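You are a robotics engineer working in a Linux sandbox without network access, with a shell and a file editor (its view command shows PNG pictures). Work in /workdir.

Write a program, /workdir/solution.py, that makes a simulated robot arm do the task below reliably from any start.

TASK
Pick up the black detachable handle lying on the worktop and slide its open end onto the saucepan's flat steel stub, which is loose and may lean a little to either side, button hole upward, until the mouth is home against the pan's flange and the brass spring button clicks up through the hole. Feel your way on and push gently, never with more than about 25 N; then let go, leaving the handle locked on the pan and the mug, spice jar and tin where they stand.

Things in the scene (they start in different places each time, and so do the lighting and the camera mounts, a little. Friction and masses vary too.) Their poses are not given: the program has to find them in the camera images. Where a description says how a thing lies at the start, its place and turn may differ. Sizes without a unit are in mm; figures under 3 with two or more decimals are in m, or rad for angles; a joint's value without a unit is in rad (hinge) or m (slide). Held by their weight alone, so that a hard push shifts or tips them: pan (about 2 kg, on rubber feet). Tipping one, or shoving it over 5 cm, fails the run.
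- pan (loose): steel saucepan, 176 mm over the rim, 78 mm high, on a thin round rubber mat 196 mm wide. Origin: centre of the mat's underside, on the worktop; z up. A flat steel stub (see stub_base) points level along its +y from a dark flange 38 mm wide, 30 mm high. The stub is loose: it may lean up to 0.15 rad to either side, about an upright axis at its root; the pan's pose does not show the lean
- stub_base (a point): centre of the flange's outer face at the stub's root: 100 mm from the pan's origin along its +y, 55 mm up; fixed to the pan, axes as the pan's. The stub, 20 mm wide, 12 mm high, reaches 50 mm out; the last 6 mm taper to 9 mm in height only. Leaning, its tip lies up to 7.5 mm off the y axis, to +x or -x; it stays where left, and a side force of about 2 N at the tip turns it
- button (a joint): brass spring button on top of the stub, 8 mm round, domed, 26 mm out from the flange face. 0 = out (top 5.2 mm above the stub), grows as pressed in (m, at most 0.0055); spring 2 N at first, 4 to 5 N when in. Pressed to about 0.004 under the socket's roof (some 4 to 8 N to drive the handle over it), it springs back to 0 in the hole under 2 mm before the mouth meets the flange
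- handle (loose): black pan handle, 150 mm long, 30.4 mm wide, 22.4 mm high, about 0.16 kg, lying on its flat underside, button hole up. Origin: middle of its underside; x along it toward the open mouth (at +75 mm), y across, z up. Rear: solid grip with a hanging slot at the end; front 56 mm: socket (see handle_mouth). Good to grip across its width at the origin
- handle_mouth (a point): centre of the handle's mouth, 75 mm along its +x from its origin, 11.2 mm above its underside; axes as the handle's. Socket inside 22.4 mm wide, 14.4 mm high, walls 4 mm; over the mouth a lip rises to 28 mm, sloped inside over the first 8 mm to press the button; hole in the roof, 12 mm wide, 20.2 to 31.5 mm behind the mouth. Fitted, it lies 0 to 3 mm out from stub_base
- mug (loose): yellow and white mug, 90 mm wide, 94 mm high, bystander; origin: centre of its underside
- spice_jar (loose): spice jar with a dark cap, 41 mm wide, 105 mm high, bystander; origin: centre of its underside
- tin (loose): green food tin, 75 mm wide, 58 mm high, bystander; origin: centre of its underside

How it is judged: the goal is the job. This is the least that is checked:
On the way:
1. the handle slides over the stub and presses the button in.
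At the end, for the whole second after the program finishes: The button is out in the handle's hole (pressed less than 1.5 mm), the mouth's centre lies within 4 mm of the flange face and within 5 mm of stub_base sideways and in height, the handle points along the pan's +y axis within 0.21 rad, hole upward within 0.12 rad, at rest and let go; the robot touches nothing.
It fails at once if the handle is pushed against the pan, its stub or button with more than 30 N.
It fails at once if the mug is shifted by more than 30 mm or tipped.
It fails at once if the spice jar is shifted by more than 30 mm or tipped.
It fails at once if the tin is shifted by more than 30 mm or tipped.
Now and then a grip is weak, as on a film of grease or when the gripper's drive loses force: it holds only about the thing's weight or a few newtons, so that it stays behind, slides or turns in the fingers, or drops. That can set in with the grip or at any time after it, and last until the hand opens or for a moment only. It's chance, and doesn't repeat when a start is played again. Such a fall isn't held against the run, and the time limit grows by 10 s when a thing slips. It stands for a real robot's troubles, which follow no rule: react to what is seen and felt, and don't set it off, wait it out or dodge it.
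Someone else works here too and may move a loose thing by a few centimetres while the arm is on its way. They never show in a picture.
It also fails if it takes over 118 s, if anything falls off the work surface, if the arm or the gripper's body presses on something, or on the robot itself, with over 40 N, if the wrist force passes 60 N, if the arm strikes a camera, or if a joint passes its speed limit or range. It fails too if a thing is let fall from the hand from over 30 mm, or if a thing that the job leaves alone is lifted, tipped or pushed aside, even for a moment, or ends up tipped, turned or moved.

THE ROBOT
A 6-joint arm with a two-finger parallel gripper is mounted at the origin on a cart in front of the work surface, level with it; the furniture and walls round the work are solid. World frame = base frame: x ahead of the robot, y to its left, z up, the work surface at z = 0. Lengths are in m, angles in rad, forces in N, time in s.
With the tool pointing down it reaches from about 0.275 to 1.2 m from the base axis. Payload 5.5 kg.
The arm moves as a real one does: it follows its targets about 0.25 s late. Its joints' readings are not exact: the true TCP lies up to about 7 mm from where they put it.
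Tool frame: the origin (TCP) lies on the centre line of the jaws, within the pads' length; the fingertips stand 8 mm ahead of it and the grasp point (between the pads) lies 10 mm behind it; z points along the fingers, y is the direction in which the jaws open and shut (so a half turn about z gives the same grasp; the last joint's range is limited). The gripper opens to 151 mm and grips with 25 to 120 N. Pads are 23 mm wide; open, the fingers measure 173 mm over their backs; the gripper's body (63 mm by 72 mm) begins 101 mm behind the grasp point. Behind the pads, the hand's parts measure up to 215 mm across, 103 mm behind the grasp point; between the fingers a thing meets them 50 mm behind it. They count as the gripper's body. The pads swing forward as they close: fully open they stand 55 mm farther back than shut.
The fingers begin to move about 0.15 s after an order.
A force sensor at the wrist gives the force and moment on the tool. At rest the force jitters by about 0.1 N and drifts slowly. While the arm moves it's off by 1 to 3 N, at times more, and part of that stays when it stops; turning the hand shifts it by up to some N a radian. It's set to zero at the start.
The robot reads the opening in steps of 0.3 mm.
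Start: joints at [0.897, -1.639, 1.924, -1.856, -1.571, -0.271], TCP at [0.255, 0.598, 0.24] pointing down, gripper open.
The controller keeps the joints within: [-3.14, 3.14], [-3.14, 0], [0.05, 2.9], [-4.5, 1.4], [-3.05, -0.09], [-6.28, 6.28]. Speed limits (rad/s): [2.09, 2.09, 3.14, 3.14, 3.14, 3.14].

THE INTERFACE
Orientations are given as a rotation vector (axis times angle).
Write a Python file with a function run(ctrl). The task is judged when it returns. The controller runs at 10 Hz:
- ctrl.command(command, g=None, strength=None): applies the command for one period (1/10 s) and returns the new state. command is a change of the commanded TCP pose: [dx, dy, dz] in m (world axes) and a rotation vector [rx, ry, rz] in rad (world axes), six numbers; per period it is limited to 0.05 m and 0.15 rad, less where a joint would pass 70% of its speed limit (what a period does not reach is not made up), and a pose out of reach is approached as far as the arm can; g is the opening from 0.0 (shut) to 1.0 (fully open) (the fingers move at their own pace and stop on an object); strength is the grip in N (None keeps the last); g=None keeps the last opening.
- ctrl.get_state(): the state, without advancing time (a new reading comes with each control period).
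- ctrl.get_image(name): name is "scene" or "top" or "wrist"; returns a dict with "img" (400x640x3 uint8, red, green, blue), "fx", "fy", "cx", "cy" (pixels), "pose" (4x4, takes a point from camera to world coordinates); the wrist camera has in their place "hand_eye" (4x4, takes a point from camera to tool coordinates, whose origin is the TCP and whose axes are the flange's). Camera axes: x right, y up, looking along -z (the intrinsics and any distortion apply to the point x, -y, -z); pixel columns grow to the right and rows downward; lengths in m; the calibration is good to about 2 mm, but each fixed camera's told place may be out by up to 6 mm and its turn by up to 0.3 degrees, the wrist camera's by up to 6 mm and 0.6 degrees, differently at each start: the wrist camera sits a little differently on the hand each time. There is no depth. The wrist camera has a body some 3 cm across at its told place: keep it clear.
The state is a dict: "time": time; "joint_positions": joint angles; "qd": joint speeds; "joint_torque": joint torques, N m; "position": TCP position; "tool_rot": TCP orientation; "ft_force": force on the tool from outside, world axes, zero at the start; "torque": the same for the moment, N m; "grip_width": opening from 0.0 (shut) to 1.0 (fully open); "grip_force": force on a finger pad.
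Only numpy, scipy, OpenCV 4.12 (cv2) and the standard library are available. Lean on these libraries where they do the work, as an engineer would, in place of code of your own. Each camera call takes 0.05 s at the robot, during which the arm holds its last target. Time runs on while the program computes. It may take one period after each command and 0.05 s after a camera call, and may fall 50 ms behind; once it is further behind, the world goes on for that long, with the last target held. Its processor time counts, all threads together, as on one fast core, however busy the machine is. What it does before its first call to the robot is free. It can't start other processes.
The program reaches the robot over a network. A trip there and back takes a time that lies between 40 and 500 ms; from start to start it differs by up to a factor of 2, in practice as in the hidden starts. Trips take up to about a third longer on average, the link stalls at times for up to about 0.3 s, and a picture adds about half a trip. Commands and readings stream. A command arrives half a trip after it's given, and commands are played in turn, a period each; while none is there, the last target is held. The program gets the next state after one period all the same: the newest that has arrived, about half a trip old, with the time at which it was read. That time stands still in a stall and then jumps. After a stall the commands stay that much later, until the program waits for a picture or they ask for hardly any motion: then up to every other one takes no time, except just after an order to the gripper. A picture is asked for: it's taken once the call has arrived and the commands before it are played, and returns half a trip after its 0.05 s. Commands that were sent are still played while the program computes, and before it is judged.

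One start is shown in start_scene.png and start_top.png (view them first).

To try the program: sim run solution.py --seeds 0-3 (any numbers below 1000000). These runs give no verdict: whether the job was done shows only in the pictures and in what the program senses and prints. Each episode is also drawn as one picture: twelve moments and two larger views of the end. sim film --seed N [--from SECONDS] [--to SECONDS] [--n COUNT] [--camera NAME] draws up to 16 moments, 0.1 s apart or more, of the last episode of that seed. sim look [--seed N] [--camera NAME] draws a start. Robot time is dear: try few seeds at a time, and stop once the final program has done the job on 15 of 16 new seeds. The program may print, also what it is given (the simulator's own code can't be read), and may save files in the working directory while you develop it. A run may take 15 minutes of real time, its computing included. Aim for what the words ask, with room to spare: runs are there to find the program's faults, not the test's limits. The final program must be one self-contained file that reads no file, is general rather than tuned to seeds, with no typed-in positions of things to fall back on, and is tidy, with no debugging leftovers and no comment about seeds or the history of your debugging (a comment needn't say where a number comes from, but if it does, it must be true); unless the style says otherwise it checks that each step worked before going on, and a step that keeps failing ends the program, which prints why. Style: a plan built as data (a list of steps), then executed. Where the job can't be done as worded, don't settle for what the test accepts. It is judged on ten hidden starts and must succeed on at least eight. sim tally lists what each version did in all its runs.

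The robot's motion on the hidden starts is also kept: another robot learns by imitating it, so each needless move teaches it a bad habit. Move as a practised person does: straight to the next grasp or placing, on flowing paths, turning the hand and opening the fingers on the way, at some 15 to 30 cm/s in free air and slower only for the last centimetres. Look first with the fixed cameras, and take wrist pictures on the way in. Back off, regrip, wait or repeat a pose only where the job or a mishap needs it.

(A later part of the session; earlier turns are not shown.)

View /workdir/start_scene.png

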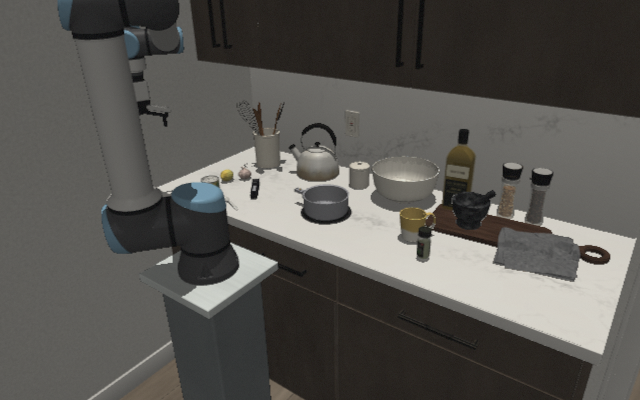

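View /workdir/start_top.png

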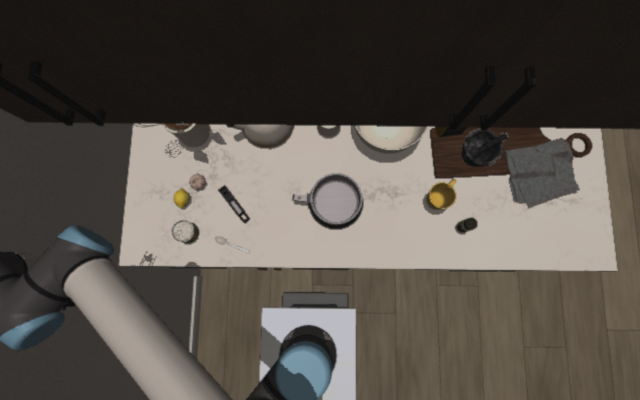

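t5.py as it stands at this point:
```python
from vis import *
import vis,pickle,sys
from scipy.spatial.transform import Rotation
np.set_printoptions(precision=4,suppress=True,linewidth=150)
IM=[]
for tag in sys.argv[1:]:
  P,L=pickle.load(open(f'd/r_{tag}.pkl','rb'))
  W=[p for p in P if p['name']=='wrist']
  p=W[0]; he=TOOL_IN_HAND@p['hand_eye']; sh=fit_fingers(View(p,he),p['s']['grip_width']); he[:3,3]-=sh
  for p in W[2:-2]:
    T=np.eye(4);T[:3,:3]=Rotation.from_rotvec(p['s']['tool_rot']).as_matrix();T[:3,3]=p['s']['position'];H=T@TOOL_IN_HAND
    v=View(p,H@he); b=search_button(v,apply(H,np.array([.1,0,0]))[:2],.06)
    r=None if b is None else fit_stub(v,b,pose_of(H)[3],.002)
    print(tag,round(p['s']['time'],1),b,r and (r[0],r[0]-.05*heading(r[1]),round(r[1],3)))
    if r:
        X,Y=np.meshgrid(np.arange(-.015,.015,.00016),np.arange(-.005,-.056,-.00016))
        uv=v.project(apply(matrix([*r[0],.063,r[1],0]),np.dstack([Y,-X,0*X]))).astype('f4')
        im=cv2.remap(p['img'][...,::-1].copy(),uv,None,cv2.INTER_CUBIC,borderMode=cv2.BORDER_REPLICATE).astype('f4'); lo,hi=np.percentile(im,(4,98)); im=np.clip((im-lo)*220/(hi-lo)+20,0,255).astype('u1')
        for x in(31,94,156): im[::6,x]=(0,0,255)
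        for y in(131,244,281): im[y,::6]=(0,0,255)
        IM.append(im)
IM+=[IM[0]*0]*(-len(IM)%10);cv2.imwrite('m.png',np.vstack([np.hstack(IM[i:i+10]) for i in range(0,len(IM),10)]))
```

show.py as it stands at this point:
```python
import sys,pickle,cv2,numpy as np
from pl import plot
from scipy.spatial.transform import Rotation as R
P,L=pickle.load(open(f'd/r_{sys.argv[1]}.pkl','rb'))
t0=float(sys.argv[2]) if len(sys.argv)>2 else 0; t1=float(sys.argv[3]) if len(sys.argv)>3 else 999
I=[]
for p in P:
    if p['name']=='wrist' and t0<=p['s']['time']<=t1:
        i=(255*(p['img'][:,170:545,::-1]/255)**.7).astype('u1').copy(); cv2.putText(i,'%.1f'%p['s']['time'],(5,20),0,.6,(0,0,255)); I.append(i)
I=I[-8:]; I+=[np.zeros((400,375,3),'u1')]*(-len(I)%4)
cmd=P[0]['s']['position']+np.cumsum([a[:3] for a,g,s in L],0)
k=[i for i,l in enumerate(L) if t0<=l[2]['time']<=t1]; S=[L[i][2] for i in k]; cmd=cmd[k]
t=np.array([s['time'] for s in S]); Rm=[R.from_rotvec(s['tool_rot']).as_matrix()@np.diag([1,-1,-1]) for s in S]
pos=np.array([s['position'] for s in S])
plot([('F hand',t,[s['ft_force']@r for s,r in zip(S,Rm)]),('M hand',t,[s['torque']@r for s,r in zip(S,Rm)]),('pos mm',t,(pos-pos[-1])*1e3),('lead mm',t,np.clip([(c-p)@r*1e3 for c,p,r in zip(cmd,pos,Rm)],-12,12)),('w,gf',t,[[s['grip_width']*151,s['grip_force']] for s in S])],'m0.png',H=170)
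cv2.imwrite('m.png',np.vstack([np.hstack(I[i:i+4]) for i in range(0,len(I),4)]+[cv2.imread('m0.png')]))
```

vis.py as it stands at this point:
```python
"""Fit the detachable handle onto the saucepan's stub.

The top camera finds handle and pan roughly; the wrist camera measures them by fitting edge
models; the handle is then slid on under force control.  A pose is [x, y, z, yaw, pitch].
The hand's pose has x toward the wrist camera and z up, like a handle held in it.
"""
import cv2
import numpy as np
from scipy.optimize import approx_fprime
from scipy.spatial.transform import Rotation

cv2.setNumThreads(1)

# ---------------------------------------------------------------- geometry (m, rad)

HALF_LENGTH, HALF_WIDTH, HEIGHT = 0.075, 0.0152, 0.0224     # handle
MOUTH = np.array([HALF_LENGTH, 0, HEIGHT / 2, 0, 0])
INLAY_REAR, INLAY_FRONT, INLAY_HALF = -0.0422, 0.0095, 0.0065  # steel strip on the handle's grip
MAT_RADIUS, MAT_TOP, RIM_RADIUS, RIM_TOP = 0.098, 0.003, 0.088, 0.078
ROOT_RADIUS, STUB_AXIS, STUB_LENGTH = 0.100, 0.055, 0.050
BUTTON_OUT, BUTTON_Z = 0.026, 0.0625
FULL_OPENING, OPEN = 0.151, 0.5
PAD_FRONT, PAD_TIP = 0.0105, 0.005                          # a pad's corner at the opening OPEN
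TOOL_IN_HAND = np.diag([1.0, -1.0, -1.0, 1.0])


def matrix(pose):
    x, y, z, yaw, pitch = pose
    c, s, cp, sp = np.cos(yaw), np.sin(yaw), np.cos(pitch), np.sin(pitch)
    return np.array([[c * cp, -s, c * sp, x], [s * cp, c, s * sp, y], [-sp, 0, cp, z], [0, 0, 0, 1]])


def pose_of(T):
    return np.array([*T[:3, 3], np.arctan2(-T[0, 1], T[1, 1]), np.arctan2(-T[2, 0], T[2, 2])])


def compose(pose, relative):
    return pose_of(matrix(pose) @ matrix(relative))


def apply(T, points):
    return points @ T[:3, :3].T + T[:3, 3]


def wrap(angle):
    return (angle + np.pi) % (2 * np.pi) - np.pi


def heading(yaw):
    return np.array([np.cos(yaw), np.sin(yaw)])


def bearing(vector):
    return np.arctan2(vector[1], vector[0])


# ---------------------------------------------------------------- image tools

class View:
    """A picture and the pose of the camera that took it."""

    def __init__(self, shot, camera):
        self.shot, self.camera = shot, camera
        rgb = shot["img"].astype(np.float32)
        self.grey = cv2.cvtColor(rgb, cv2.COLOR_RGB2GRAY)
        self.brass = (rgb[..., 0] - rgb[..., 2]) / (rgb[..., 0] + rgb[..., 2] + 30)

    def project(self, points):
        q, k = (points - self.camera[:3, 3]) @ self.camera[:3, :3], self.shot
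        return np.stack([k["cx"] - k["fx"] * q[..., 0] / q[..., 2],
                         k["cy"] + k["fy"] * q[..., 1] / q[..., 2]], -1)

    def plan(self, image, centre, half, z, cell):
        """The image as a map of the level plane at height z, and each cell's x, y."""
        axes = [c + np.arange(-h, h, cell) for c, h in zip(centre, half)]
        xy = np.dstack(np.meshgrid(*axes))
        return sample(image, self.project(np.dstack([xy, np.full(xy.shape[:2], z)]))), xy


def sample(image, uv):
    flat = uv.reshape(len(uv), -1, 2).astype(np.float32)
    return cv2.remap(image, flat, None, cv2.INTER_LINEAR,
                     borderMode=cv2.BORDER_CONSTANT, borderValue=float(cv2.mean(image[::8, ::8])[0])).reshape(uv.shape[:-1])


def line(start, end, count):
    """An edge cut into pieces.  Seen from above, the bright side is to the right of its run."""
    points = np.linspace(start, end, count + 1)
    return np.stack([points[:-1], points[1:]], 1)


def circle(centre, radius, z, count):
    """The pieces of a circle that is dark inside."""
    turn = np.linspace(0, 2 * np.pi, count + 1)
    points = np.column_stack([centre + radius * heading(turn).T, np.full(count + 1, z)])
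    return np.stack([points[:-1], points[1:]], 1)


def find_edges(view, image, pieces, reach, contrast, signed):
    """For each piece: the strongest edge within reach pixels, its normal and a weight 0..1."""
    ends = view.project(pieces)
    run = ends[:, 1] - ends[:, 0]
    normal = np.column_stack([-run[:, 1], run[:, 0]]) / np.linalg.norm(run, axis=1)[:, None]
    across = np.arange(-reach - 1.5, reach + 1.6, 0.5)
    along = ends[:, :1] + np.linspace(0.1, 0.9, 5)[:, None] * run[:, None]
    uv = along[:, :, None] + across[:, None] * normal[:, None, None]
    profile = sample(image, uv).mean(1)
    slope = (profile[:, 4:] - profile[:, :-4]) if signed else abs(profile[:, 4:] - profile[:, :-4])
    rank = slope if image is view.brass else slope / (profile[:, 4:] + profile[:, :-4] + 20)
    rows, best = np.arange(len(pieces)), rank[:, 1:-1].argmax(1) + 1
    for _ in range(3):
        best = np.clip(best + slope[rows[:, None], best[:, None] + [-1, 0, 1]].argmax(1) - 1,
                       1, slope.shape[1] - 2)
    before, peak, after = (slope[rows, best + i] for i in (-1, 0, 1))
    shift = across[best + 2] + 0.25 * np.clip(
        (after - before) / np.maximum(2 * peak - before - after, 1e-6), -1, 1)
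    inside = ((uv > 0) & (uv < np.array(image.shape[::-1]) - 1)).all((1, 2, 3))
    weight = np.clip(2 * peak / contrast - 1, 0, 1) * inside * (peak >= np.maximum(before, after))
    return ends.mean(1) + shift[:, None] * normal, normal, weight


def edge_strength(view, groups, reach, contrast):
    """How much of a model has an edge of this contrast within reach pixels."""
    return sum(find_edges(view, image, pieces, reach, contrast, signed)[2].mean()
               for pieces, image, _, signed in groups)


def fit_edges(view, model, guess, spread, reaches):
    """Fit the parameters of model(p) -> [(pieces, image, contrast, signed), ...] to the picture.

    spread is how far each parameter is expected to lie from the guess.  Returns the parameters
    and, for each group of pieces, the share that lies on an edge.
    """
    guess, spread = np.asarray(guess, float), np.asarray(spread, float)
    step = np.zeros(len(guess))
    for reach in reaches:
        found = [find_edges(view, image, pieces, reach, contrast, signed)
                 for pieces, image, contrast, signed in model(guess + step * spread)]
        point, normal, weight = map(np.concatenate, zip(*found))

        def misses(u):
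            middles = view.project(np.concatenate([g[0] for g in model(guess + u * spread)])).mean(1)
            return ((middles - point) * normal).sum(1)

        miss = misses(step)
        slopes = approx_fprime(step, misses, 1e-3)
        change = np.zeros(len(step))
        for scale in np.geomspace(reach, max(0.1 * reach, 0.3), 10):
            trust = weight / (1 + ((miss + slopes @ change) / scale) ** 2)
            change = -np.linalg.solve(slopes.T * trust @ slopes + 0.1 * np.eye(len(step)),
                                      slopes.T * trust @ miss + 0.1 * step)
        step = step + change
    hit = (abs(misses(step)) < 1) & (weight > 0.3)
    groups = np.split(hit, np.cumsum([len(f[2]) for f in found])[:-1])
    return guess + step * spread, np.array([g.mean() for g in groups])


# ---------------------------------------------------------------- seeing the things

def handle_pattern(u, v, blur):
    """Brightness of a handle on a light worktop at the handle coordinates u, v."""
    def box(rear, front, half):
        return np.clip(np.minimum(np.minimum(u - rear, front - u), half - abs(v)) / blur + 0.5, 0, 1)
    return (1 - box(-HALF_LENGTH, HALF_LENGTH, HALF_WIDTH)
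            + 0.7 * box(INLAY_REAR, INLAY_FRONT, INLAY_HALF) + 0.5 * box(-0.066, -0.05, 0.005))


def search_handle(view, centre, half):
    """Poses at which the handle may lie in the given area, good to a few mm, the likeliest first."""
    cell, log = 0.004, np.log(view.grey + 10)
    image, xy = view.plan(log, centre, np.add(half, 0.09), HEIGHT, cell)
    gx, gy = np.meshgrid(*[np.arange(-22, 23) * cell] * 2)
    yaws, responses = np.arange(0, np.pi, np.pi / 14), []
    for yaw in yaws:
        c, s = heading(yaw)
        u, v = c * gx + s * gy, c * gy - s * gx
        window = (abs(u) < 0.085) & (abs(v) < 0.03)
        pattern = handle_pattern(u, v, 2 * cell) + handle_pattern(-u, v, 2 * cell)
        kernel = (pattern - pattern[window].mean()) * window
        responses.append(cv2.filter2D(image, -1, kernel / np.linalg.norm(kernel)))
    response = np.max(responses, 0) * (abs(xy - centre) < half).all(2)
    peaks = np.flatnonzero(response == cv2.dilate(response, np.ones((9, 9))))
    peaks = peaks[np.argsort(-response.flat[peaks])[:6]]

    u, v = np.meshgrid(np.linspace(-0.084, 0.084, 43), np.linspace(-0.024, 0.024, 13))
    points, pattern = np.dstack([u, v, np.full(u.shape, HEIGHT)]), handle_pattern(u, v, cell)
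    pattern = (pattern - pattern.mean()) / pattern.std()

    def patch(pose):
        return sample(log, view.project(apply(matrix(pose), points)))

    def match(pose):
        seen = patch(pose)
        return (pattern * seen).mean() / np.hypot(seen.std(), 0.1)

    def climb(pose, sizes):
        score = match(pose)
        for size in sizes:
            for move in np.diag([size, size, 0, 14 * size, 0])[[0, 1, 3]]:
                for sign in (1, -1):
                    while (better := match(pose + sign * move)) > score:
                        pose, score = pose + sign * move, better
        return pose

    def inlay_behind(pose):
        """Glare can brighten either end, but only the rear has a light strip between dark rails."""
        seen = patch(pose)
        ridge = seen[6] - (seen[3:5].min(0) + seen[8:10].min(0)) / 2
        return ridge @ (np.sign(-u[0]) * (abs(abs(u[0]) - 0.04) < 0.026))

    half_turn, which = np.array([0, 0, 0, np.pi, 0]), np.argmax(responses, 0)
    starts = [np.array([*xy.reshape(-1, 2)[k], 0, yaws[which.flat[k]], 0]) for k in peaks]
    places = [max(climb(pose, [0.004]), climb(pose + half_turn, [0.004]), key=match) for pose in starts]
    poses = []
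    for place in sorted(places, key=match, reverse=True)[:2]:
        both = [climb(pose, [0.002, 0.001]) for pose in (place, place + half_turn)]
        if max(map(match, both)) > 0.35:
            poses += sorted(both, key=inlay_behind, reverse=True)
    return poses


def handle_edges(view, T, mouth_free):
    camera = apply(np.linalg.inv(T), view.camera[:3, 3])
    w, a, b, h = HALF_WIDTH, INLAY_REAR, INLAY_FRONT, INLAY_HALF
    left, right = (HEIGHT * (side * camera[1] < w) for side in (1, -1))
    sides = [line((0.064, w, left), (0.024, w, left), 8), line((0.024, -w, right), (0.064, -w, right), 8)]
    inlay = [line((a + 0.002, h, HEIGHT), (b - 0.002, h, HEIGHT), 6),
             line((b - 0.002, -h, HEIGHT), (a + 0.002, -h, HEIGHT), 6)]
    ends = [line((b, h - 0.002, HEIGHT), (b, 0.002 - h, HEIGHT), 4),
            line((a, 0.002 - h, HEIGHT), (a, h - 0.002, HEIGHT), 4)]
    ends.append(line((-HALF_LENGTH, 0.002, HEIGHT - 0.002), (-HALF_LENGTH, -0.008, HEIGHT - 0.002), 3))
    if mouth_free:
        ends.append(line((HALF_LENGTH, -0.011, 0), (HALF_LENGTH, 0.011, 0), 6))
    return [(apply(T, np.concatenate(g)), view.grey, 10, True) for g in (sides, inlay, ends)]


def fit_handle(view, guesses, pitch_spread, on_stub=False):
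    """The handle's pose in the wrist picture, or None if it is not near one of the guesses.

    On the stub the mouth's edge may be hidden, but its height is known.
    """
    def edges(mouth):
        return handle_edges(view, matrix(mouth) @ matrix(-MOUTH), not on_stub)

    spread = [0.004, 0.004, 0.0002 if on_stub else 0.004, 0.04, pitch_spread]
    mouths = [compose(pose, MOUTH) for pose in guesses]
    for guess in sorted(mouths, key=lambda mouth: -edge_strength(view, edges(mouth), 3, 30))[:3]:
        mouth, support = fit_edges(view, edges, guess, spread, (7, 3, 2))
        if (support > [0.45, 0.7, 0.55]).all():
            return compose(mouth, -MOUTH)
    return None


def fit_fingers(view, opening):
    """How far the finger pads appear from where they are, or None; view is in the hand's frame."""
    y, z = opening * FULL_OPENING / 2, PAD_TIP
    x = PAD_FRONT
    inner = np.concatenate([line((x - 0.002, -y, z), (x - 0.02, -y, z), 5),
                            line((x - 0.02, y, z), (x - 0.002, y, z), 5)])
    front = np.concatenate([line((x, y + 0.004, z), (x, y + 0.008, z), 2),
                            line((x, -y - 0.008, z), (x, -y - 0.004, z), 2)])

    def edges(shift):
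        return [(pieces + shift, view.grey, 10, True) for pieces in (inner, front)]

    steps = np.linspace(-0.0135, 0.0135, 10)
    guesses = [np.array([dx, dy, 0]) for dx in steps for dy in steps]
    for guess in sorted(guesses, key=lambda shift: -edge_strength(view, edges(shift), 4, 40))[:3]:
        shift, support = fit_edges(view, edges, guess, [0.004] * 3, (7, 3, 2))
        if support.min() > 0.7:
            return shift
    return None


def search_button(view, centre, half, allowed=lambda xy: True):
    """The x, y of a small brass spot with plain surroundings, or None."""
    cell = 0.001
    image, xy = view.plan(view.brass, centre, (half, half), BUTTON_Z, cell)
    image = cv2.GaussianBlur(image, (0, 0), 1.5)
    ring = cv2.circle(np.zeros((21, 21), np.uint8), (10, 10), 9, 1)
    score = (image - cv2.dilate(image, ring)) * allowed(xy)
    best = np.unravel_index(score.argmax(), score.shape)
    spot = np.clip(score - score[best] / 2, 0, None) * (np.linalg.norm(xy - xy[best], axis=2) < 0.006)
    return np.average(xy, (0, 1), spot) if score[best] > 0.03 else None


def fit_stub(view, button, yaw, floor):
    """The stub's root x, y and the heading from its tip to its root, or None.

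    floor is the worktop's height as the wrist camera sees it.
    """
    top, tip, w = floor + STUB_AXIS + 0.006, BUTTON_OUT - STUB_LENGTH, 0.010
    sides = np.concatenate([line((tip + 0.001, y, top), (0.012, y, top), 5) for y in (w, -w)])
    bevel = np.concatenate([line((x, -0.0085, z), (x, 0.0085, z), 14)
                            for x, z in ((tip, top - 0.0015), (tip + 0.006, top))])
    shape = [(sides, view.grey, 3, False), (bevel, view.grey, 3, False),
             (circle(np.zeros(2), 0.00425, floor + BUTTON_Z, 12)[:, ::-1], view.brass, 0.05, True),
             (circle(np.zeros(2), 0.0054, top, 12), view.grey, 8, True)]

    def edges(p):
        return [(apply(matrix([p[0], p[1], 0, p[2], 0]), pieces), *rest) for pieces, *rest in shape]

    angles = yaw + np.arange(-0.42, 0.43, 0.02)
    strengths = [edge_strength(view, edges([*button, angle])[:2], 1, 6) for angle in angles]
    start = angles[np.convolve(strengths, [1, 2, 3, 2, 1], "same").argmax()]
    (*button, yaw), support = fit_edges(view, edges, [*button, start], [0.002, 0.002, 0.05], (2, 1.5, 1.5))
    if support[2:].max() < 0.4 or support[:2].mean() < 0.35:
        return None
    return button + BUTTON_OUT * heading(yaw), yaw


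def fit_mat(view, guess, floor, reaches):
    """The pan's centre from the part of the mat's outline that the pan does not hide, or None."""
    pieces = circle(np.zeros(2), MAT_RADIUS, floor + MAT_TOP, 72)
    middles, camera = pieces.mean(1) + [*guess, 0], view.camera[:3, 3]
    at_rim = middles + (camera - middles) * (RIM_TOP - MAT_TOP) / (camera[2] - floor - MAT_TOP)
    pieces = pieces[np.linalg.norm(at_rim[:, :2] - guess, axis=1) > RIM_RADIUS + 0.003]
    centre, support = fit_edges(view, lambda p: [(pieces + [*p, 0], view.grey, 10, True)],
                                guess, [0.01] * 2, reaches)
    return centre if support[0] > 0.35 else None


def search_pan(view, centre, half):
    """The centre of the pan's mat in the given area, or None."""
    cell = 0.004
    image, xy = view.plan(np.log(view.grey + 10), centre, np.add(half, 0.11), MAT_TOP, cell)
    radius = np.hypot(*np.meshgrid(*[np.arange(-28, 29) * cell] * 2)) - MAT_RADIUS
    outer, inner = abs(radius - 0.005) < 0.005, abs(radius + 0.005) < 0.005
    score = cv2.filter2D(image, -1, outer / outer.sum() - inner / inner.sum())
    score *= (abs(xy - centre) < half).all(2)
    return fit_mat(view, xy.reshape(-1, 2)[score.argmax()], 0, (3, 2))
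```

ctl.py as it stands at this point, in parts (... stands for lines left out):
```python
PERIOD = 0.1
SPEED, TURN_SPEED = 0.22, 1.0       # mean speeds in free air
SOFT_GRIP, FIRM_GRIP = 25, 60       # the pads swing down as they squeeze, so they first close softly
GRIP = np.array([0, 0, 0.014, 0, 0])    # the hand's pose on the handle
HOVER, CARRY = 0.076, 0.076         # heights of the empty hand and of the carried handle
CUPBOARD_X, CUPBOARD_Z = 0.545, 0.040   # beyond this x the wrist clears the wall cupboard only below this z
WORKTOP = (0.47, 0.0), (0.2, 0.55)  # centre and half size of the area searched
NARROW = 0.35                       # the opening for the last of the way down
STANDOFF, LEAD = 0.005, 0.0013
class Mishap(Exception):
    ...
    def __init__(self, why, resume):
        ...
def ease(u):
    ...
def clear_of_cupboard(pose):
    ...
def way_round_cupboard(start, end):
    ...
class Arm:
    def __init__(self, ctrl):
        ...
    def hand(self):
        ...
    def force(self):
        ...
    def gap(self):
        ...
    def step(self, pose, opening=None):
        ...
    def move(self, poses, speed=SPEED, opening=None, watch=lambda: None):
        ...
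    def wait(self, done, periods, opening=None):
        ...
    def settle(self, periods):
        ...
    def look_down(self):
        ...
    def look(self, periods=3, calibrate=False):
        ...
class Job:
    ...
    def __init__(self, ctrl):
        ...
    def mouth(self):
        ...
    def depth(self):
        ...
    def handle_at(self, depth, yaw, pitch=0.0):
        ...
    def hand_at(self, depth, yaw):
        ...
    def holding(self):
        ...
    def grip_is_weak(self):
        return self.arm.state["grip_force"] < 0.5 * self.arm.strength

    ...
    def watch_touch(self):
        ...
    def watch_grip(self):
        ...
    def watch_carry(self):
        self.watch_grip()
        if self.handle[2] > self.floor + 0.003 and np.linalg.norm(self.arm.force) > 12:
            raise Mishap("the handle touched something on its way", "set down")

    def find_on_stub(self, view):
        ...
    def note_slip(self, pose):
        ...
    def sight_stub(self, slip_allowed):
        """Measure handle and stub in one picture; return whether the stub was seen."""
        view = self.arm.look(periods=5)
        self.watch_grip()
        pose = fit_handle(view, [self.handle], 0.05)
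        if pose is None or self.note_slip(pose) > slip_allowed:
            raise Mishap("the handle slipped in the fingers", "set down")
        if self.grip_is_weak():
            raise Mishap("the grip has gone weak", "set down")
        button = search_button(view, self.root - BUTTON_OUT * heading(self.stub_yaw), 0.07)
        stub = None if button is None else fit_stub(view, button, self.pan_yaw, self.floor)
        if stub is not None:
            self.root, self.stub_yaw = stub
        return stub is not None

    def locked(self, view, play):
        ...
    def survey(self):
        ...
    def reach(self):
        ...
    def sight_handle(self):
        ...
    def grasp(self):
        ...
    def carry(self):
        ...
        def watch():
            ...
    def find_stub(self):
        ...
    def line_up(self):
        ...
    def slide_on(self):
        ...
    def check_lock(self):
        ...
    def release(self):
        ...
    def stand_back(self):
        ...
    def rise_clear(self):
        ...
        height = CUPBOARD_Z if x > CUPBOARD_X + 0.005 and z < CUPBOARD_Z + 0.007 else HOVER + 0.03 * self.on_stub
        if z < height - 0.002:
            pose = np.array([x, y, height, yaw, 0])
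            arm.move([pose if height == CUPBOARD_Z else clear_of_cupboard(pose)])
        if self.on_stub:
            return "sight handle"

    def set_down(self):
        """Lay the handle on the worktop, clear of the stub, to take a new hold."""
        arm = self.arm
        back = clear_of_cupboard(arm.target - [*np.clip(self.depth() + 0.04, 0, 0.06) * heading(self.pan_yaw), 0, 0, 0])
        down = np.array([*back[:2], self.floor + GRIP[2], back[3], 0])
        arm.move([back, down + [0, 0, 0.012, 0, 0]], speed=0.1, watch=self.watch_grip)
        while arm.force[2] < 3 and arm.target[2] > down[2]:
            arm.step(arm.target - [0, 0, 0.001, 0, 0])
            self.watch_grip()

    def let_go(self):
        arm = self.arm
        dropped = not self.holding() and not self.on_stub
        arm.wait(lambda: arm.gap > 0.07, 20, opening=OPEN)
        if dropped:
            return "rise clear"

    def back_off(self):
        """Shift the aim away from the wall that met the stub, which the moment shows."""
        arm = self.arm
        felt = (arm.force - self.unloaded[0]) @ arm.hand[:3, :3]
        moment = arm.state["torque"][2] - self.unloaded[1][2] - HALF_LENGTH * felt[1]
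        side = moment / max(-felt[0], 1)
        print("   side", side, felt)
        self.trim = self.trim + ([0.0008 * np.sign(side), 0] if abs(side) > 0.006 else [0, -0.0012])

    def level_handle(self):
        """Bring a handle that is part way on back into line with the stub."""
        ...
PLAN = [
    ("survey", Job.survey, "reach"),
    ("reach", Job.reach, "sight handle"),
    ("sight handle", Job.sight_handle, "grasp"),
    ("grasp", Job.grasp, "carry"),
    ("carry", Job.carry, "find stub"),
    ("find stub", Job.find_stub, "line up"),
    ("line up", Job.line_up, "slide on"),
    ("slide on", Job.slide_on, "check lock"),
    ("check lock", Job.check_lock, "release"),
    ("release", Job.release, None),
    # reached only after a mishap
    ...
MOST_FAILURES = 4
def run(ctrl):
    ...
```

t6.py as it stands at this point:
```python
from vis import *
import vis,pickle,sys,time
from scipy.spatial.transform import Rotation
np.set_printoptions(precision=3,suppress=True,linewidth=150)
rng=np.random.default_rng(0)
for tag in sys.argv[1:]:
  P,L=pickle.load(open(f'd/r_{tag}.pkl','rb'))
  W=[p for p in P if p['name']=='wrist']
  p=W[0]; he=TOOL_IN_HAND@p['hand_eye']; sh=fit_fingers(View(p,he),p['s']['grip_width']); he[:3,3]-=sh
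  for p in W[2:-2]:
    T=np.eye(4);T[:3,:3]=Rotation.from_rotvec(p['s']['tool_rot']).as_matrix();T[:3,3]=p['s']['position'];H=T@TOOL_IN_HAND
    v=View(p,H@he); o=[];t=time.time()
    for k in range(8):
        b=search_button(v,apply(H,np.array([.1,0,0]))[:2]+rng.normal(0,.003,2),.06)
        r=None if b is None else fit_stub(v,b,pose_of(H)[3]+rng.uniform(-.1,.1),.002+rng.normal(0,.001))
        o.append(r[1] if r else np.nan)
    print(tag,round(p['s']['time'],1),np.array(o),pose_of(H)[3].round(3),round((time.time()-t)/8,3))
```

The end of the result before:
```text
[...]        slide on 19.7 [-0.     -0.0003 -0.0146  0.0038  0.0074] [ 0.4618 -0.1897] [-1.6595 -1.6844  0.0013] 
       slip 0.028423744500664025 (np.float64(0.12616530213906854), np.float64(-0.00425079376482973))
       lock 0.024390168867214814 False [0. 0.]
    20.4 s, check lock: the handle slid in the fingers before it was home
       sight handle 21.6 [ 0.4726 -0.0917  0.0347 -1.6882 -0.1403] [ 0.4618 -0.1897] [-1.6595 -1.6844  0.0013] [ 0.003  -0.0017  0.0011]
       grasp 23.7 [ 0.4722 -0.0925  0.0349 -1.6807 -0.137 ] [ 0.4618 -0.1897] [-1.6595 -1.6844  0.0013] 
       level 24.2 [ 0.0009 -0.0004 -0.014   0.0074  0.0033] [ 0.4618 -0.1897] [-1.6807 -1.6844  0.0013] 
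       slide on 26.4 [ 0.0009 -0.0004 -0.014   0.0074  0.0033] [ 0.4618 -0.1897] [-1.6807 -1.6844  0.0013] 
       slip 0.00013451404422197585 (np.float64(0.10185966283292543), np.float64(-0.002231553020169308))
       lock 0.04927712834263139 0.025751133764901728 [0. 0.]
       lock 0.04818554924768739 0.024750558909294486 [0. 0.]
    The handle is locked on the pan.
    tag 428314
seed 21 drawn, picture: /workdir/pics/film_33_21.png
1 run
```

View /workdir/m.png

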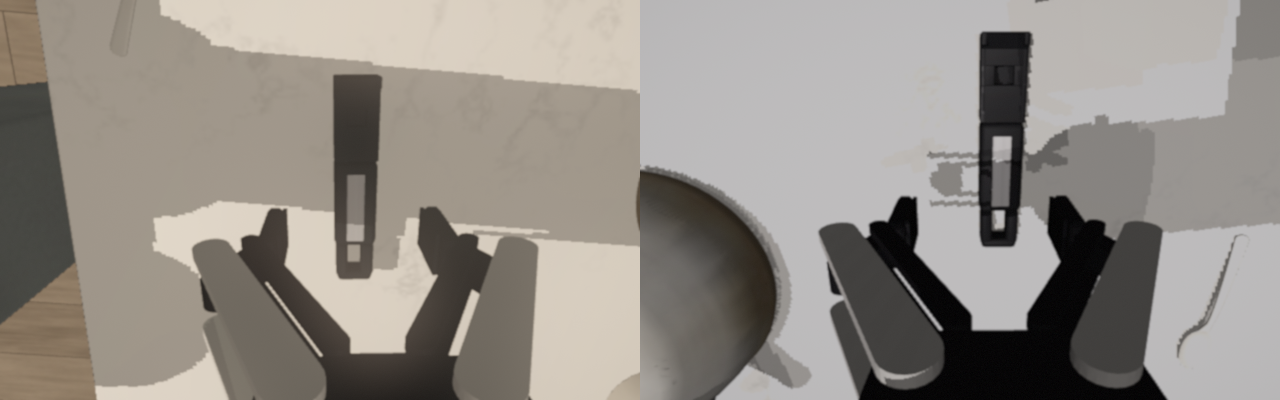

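```bash
cd /workdir; python3 t5.py 848048 >/dev/null; python3 show.py 848048 12; python3 - <<'E'
import sys; sys.path.insert(0,'/workdir')
import vis
from vis import *
import pickle
P,L=pickle.load(open(f'/workdir/d/r_306470.pkl','rb')); p=P[1]; he=TOOL_IN_HAND@p['hand_eye']
o=vis.fit_edges
def f(*a):
    r=o(*a); print(a[2],r); return r
vis.fit_edges=f
fit_fingers(View(p,he),p['s']['grip_width'])
E
```

View /workdir/m.png

```text
[-0.0015 -0.0015  0.    ] (array([-2.63144251e-04, -1.97325780e-03,  8.62468207e-05]), array([1. , 0.5]))
[ 0.0015 -0.0015  0.    ] (array([ 0.00010574, -0.00196743,  0.00011453]), array([1. , 0.5]))
[-0.0015 -0.0045  0.    ] (array([-2.67306622e-04, -1.97316453e-03,  8.62727802e-05]), array([1. , 0.5]))
Traceback (most recent call last):
  File "/workdir/t5.py", line 22, in <module>
    IM+=[IM[0]*0]*(-len(IM)%10);cv2.imwrite('m.png',np.vstack([np.hstack(IM[i:i+10]) for i in range(0,len(IM),10)]))
         ~~^^^
IndexError: list index out of range
```

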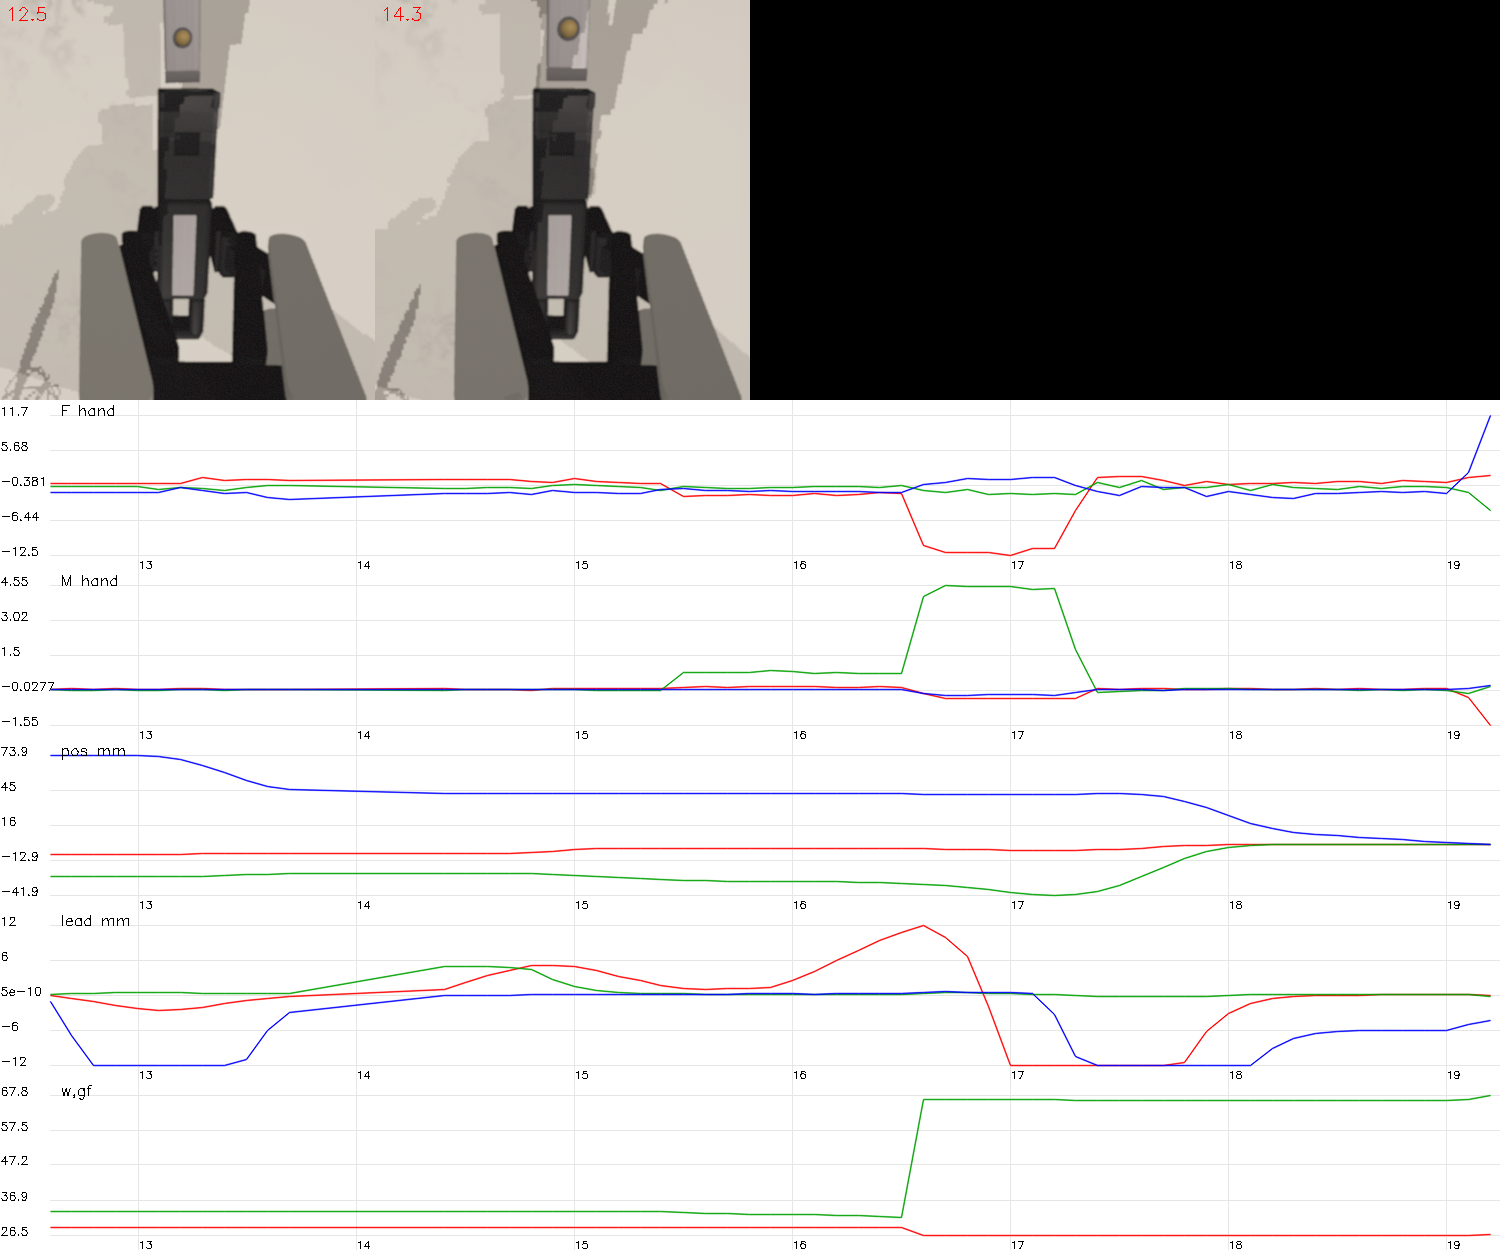

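```bash
cd /workdir; python3 - <<'E'
s=open('vis.py').read()
s=s.replace("if support.min() > 0.7:","if support[0] > 0.75 and support[1] >= 0.5:")
open('vis.py','w').write(s)
s=open('ctl.py').read()
def rep(a,b):
    global s
    assert a in s,a
    s=s.replace(a,b)
def between(a,b,new):
    global s
    i=s.index(a); j=s.index(b,i); s=s[:i]+new+s[j:]
rep("< 0.5 * self.arm.strength","< 0.8 * self.arm.strength")
between("    def set_down","    def let_go",'''    def set_down(self):
        """Bring the handle to just above the worktop, clear of the stub, to take a new hold."""
        arm = self.arm
        clear = np.clip(self.depth() + 0.04, 0, 0.06) * heading(self.pan_yaw)
        back = clear_of_cupboard(arm.target - [*clear, 0, 0, 0])
        ends = apply(self.in_hand, np.array([[-HALF_LENGTH, 0, 0], [HALF_LENGTH, 0, 0]]))
        down = np.array([*back[:2], self.floor - ends[:, 2].min() + 0.009, back[3], 0])
        arm.strength = SOFT_GRIP
        arm.move([back, down], speed=0.06, watch=self.watch_grip)
        arm.settle(3)
        self.watch_grip()

''')
rep('''        print("   side", side, felt)
''','')
rep('''else [0, -0.0012])
''','''else [0, -0.0012])
        arm.move([self.hand_at(-STANDOFF, self.stub_yaw)], speed=0.03, watch=self.watch_grip)
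        arm.settle(5)
''')
rep("if self.handle[2] > self.floor + 0.003 and np.linalg.norm(self.arm.force) > 12:","if self.handle[2] > self.floor + 0.003 and np.linalg.norm(self.arm.force) > 10:")
rep('''        pose = fit_handle(view, [self.handle], 0.05)
        if pose is None or''','''        slips = [[ahead, 0, -down, 0, pitch] for ahead in (-0.008, 0, 0.008) for down in (0, 0.007)
                 for pitch in np.linspace(-0.45, 0.45, 7)]
        pose = fit_handle(view, [self.handle], 0.05)
        if pose is None:
            pose = fit_handle(view, [compose(self.handle, slip) for slip in slips], 0.05)
        if pose is None or''')
open('ctl.py','w').write(s)
for f in ('t5.py','t6.py'):
    s=open(f).read().replace("W[2:-2]","[w for w in W if w['s']['grip_width']<.25 and w['s']['position'][2]>.05][:2]").replace("p=W[0]; he","p=[w for w in W if fit_fingers(View(w,TOOL_IN_HAND@w['hand_eye']),w['s']['grip_width']) is not None][0]; he")
    open(f,'w').write(s)
E
T=$(ls d | grep r_ | cut -c3-8); python3 t6.py $T | grep -v nan; python3 t5.py $T >/dev/null
```

View /workdir/m.png

```text
006540 14.8 [-1.51  -1.51  -1.51  -1.509 -1.512 -1.51  -1.51  -1.512] -1.504 0.077
048157 16.5 [-1.748 -1.747 -1.747 -1.748 -1.746 -1.747 -1.748 -1.745] -1.677 0.078
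048157 18.4 [-1.749 -1.749 -1.746 -1.749 -1.749 -1.749 -1.749 -1.749] -1.754 0.08
137265 8.8 [-1.659 -1.653 -1.653 -1.655 -1.657 -1.653 -1.657 -1.656] -1.631 0.081
137265 10.4 [-1.657 -1.659 -1.657 -1.659 -1.656 -1.657 -1.658 -1.657] -1.656 0.089
169126 9.8 [-1.669 -1.669 -1.669 -1.668 -1.665 -1.667 -1.668 -1.672] -1.678 0.07
169126 11.1 [-1.671 -1.67  -1.671 -1.669 -1.67  -1.67  -1.67  -1.67 ] -1.667 0.06
202601 10.1 [-1.578 -1.579 -1.574 -1.578 -1.578 -1.577 -1.578 -1.579] -1.554 0.087
202601 12.0 [-1.575 -1.582 -1.581 -1.582 -1.581 -1.582 -1.576 -1.579] -1.589 0.091
240186 16.1 [-1.639 -1.639 -1.639 -1.639 -1.639 -1.641 -1.638 -1.641] -1.539 0.087
240186 17.9 [-1.645 -1.639 -1.638 -1.646 -1.636 -1.64  -1.639 -1.641] -1.64 0.084
266247 10.3 [-1.775 -1.773 -1.775 -1.776 -1.772 -1.771 -1.773 -1.777] -1.64 0.074
266247 11.7 [-1.774 -1.774 -1.772 -1.773 -1.774 -1.773 -1.773 -1.773] -1.775 0.071
274763 8.8 [-1.347 -1.348 -1.347 -1.346 -1.348 -1.347 -1.346 -1.347] -1.423 0.085
274763 10.1 [-1.351 -1.346 -1.349 -1.347 -1.35  -1.349 -1.349 -1.347] -1.347 0.096
295805 10.2 [-1.659 -1.662 -1.659 -1.659 -1.661 -1.663 -1.66  -1.66 ] -1.683 0.083
295805 11.8 [-1.672 -1.672 -1.671 -1.675 -1.674 -1.677 -1.671 -1.67 ] -1.666 0.081
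306470 16.0 [-1.416 -1.418 -1.417 -1.417 -1.419 -1.418 -1.418 -1.414] -1.473 0.082
306470 17.7 [-1.417 -1.419 -1.419 -1.417 -1.417 -1.421 -1.418 -1.417] -1.421 0.105
338735 8.6 [-1.446 -1.445 -1.446 -1.447 -1.445 -1.443 -1.447 -1.443] -1.564 0.105
338735 10.0 [-1.453 -1.453 -1.453 -1.453 -1.453 -1.454 -1.453 -1.453] -1.447 0.101
428314 11.8 [-1.667 -1.668 -1.667 -1.67  -1.665 -1.667 -1.666 -1.668] -1.683 0.088
428314 13.4 [-1.658 -1.662 -1.663 -1.662 -1.66  -1.659 -1.66  -1.659] -1.671 0.092
462728 9.7 [-1.449 -1.449 -1.453 -1.448 -1.45  -1.45  -1.45  -1.452] -1.4 0.103
462728 11.5 [-1.453 -1.451 -1.453 -1.453 -1.454 -1.453 -1.454 -1.453] -1.399 0.099
539693 8.6 [-1.717 -1.717 -1.719 -1.718 -1.717 -1.72  -1.717 -1.713] -1.65 0.086
539693 10.1 [-1.708 -1.7   -1.709 -1.709 -1.709 -1.707 -1.709 -1.709] -1.726 0.081
571360 9.6 [-1.617 -1.618 -1.616 -1.619 -1.616 -1.618 -1.619 -1.619] -1.559 0.087
571360 11.4 [-1.63  -1.629 -1.63  -1.629 -1.629 -1.629 -1.63  -1.629] -1.621 0.077
652022 23.0 [-1.556 -1.558 -1.558 -1.559 -1.558 -1.555 -1.558 -1.56 ] -1.532 0.099
652022 24.9 [-1.567 -1.551 -1.578 -1.56  -1.556 -1.555 -1.571 -1.553] -1.553 0.098
848048 12.5 [-1.645 -1.65  -1.645 -1.644 -1.654 -1.648 -1.645 -1.652] -1.671 0.09
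848048 14.3 [-1.662 -1.696 -1.693 -1.686 -1.677 -1.672 -1.692 -1.672] -1.643 0.09
886655 10.4 [-1.626 -1.626 -1.624 -1.628 -1.629 -1.626 -1.628 -1.635] -1.702 0.086
886655 12.0 [-1.623 -1.623 -1.625 -1.623 -1.623 -1.627 -1.622 -1.63 ] -1.634 0.09
934558 9.9 [-1.523 -1.524 -1.524 -1.522 -1.535 -1.524 -1.525 -1.524] -1.539 0.083
934558 11.7 [-1.53  -1.545 -1.538 -1.527 -1.542 -1.541 -1.538 -1.55 ] -1.527 0.084
```

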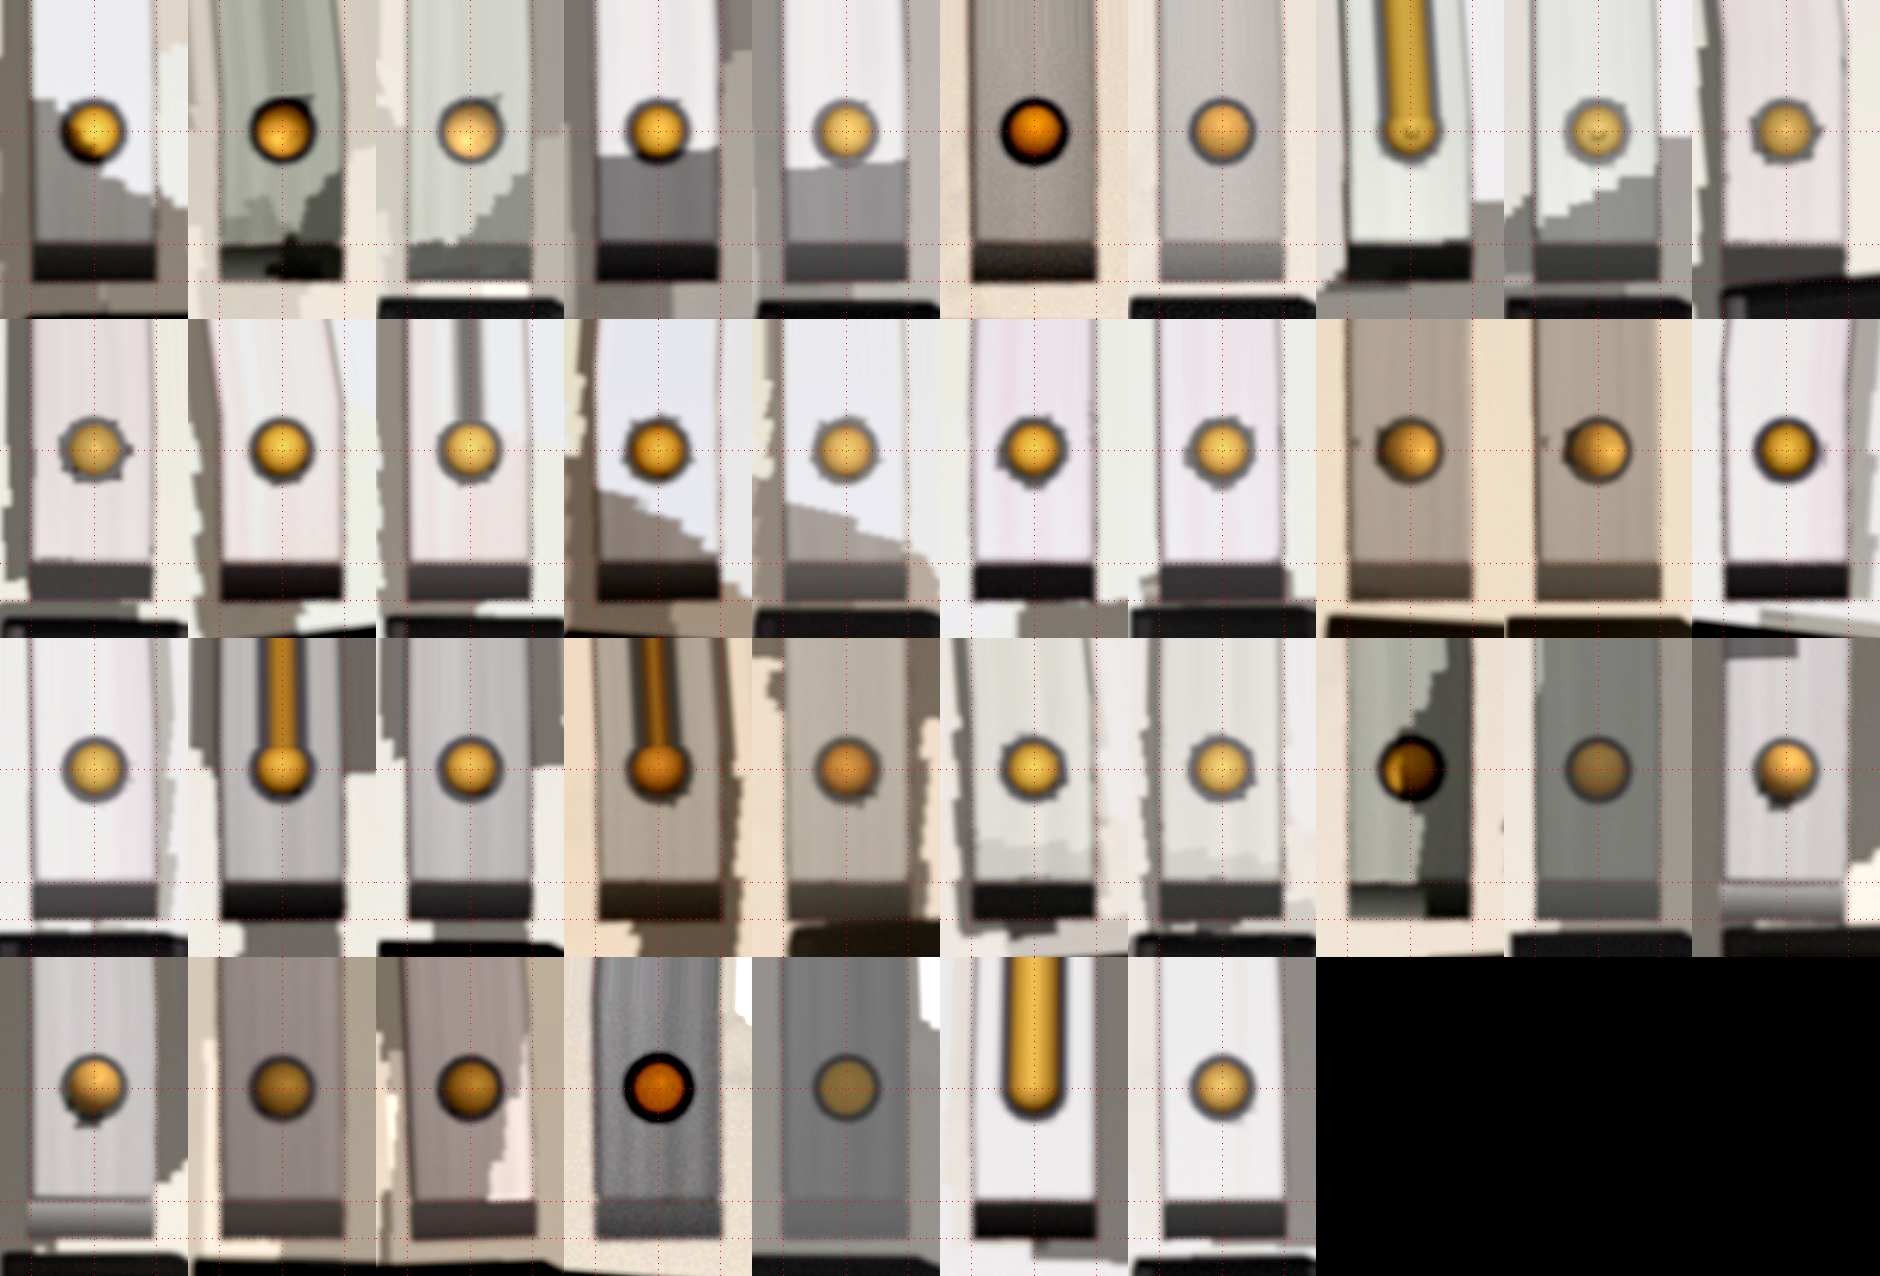

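```bash
cd /workdir; cat > t12.py <<'E'
from vis import *
import pickle,glob
np.set_printoptions(precision=1,suppress=True,linewidth=200)
D=[]
for f in sorted(glob.glob('d/r_*')):
  P,L=pickle.load(open(f,'rb')); W=[p for p in P if p['name']=='wrist']
  p=W[0]; he=TOOL_IN_HAND@p['hand_eye']; sh=fit_fingers(View(p,he),p['s']['grip_width']); he[:3,3]-=sh; V=[]
  for p in [w for w in W if w['s']['grip_width']<.25 and w['s']['position'][2]>.05][:6]:
    T=np.eye(4);T[:3,:3]=Rotation.from_rotvec(p['s']['tool_rot']).as_matrix();T[:3,3]=p['s']['position'];H=T@TOOL_IN_HAND
    v=View(p,H@he); c=apply(H,np.array([.11,0,0]))[:2]; b=search_button(v,c,.04)
    if b is not None and np.linalg.norm(b-c)<.03: V.append((v,b,pose_of(H)[3]))
  if len(V)>1: D.append(V)
def fs(view,button,yaw,floor,ns,nb,nt,reaches,r0):
    top, tip, w = floor + STUB_AXIS + 0.006, BUTTON_OUT - STUB_LENGTH, 0.010
    sides = np.concatenate([line((tip + 0.007, y, top), (0.012, y, top), ns) for y in (w, -w)]+[line((tip+.001,y,top-.001),(tip+.005,y,top-.001),nt) for y in (w,-w)])
    bevel = np.concatenate([line((x, -0.0085, z), (x, 0.0085, z), nb) for x, z in ((tip, top - 0.0015), (tip + 0.006, top))])
    shape = [(sides, view.grey, 3, False), (bevel, view.grey, 3, False),
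             (circle(np.zeros(2), 0.00425, floor + BUTTON_Z, 12)[:, ::-1], view.brass, 0.05, True),
             (circle(np.zeros(2), 0.0054, top, 12), view.grey, 8, True)]
    def edges(p): return [(apply(matrix([p[0], p[1], 0, p[2], 0]), pieces), *rest) for pieces, *rest in shape]
    angles = yaw + np.arange(-0.42, 0.43, 0.02)
    strengths = [edge_strength(view, edges([*button, angle])[:2], r0, 6) for angle in angles]
    start = angles[np.convolve(strengths, [1, 2, 3, 2, 1], "same").argmax()]
    q, support = fit_edges(view, edges, [*button, start], [0.002, 0.002, 0.05], reaches)
    return q[2]
for cfg in [(4,14,1,(2,1.5,1.5),1),(4,14,3,(3,2,1.5),1),(8,8,3,(2,1.5,1.5),1),(8,8,3,(3,2,1.5),1),(8,8,3,(4,3,2),1),(6,8,5,(3,2,1.5),1),(12,6,4,(3,2,2),1),(6,10,4,(3,3,2),1)]:
    rng=np.random.default_rng(0);E=[]
    for V in D:
        o=np.array([[fs(v,b+rng.normal(0,.0002,2),y+rng.uniform(-.1,.1),.0015+rng.normal(0,.0005),*cfg) for k in range(3)] for v,b,y in V]); E.append(np.ptp(o)*1e3)
    print(cfg,np.array(E),np.mean(E).round(1))
E
python3 t12.py
```

```text
(4, 14, 1, (2, 1.5, 1.5), 1) [ 2.7  3.3  5.3  5.8  4.9  5.1  2.3  5.1 16.9  4.3 11.3  8.3 31.9 11.9  7.1  6.8 45.3  5.6 13.9] 10.4
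(4, 14, 3, (3, 2, 1.5), 1) [ 6.6  3.6  3.1  9.9 12.2  4.8  5.8  5.  14.7  4.7 13.5  7.1 23.9  9.3  5.9  7.6 22.3  5.5  4.8] 9.0
(8, 8, 3, (2, 1.5, 1.5), 1) [ 2.3  4.6  3.5  7.4 10.2 10.3  6.   4.4  9.   4.7 17.4  5.8 71.6 11.7  5.3  7.5 19.3  6.   6.5] 11.2
(8, 8, 3, (3, 2, 1.5), 1) [ 2.4  4.6  4.3  7.3  8.8  9.6  5.6  4.5  7.4  4.8 17.6  5.8 21.1 11.5  5.4  6.6 19.2  6.4  5.4] 8.3
(8, 8, 3, (4, 3, 2), 1) [ 4.4  5.3  4.5  7.6 13.6 10.1  6.1  5.2  9.5  4.8 17.9  5.2 20.1 11.7  5.1  4.9 19.7  5.9  5.6] 8.8
(6, 8, 5, (3, 2, 1.5), 1) [ 6.7  1.6  3.1  9.8  5.9  8.8  6.3  4.2 13.   4.7 17.   6.3 23.1 10.3  5.2  4.9 17.2  7.5  3.7] 8.4
(12, 6, 4, (3, 2, 2), 1) [ 2.7 10.6  4.   7.9 14.3  9.8  4.7  7.9 20.2  5.7 17.6  6.1 22.8 11.4  5.4  7.3 18.4  3.  13.6] 10.2
(6, 10, 4, (3, 3, 2), 1) [ 6.8  1.2  4.2  9.5 10.3  6.7  5.9  6.2 12.8  4.5 15.9  3.8 24.4  8.3  6.   4.9 17.3  5.6  3.5] 8.3
```

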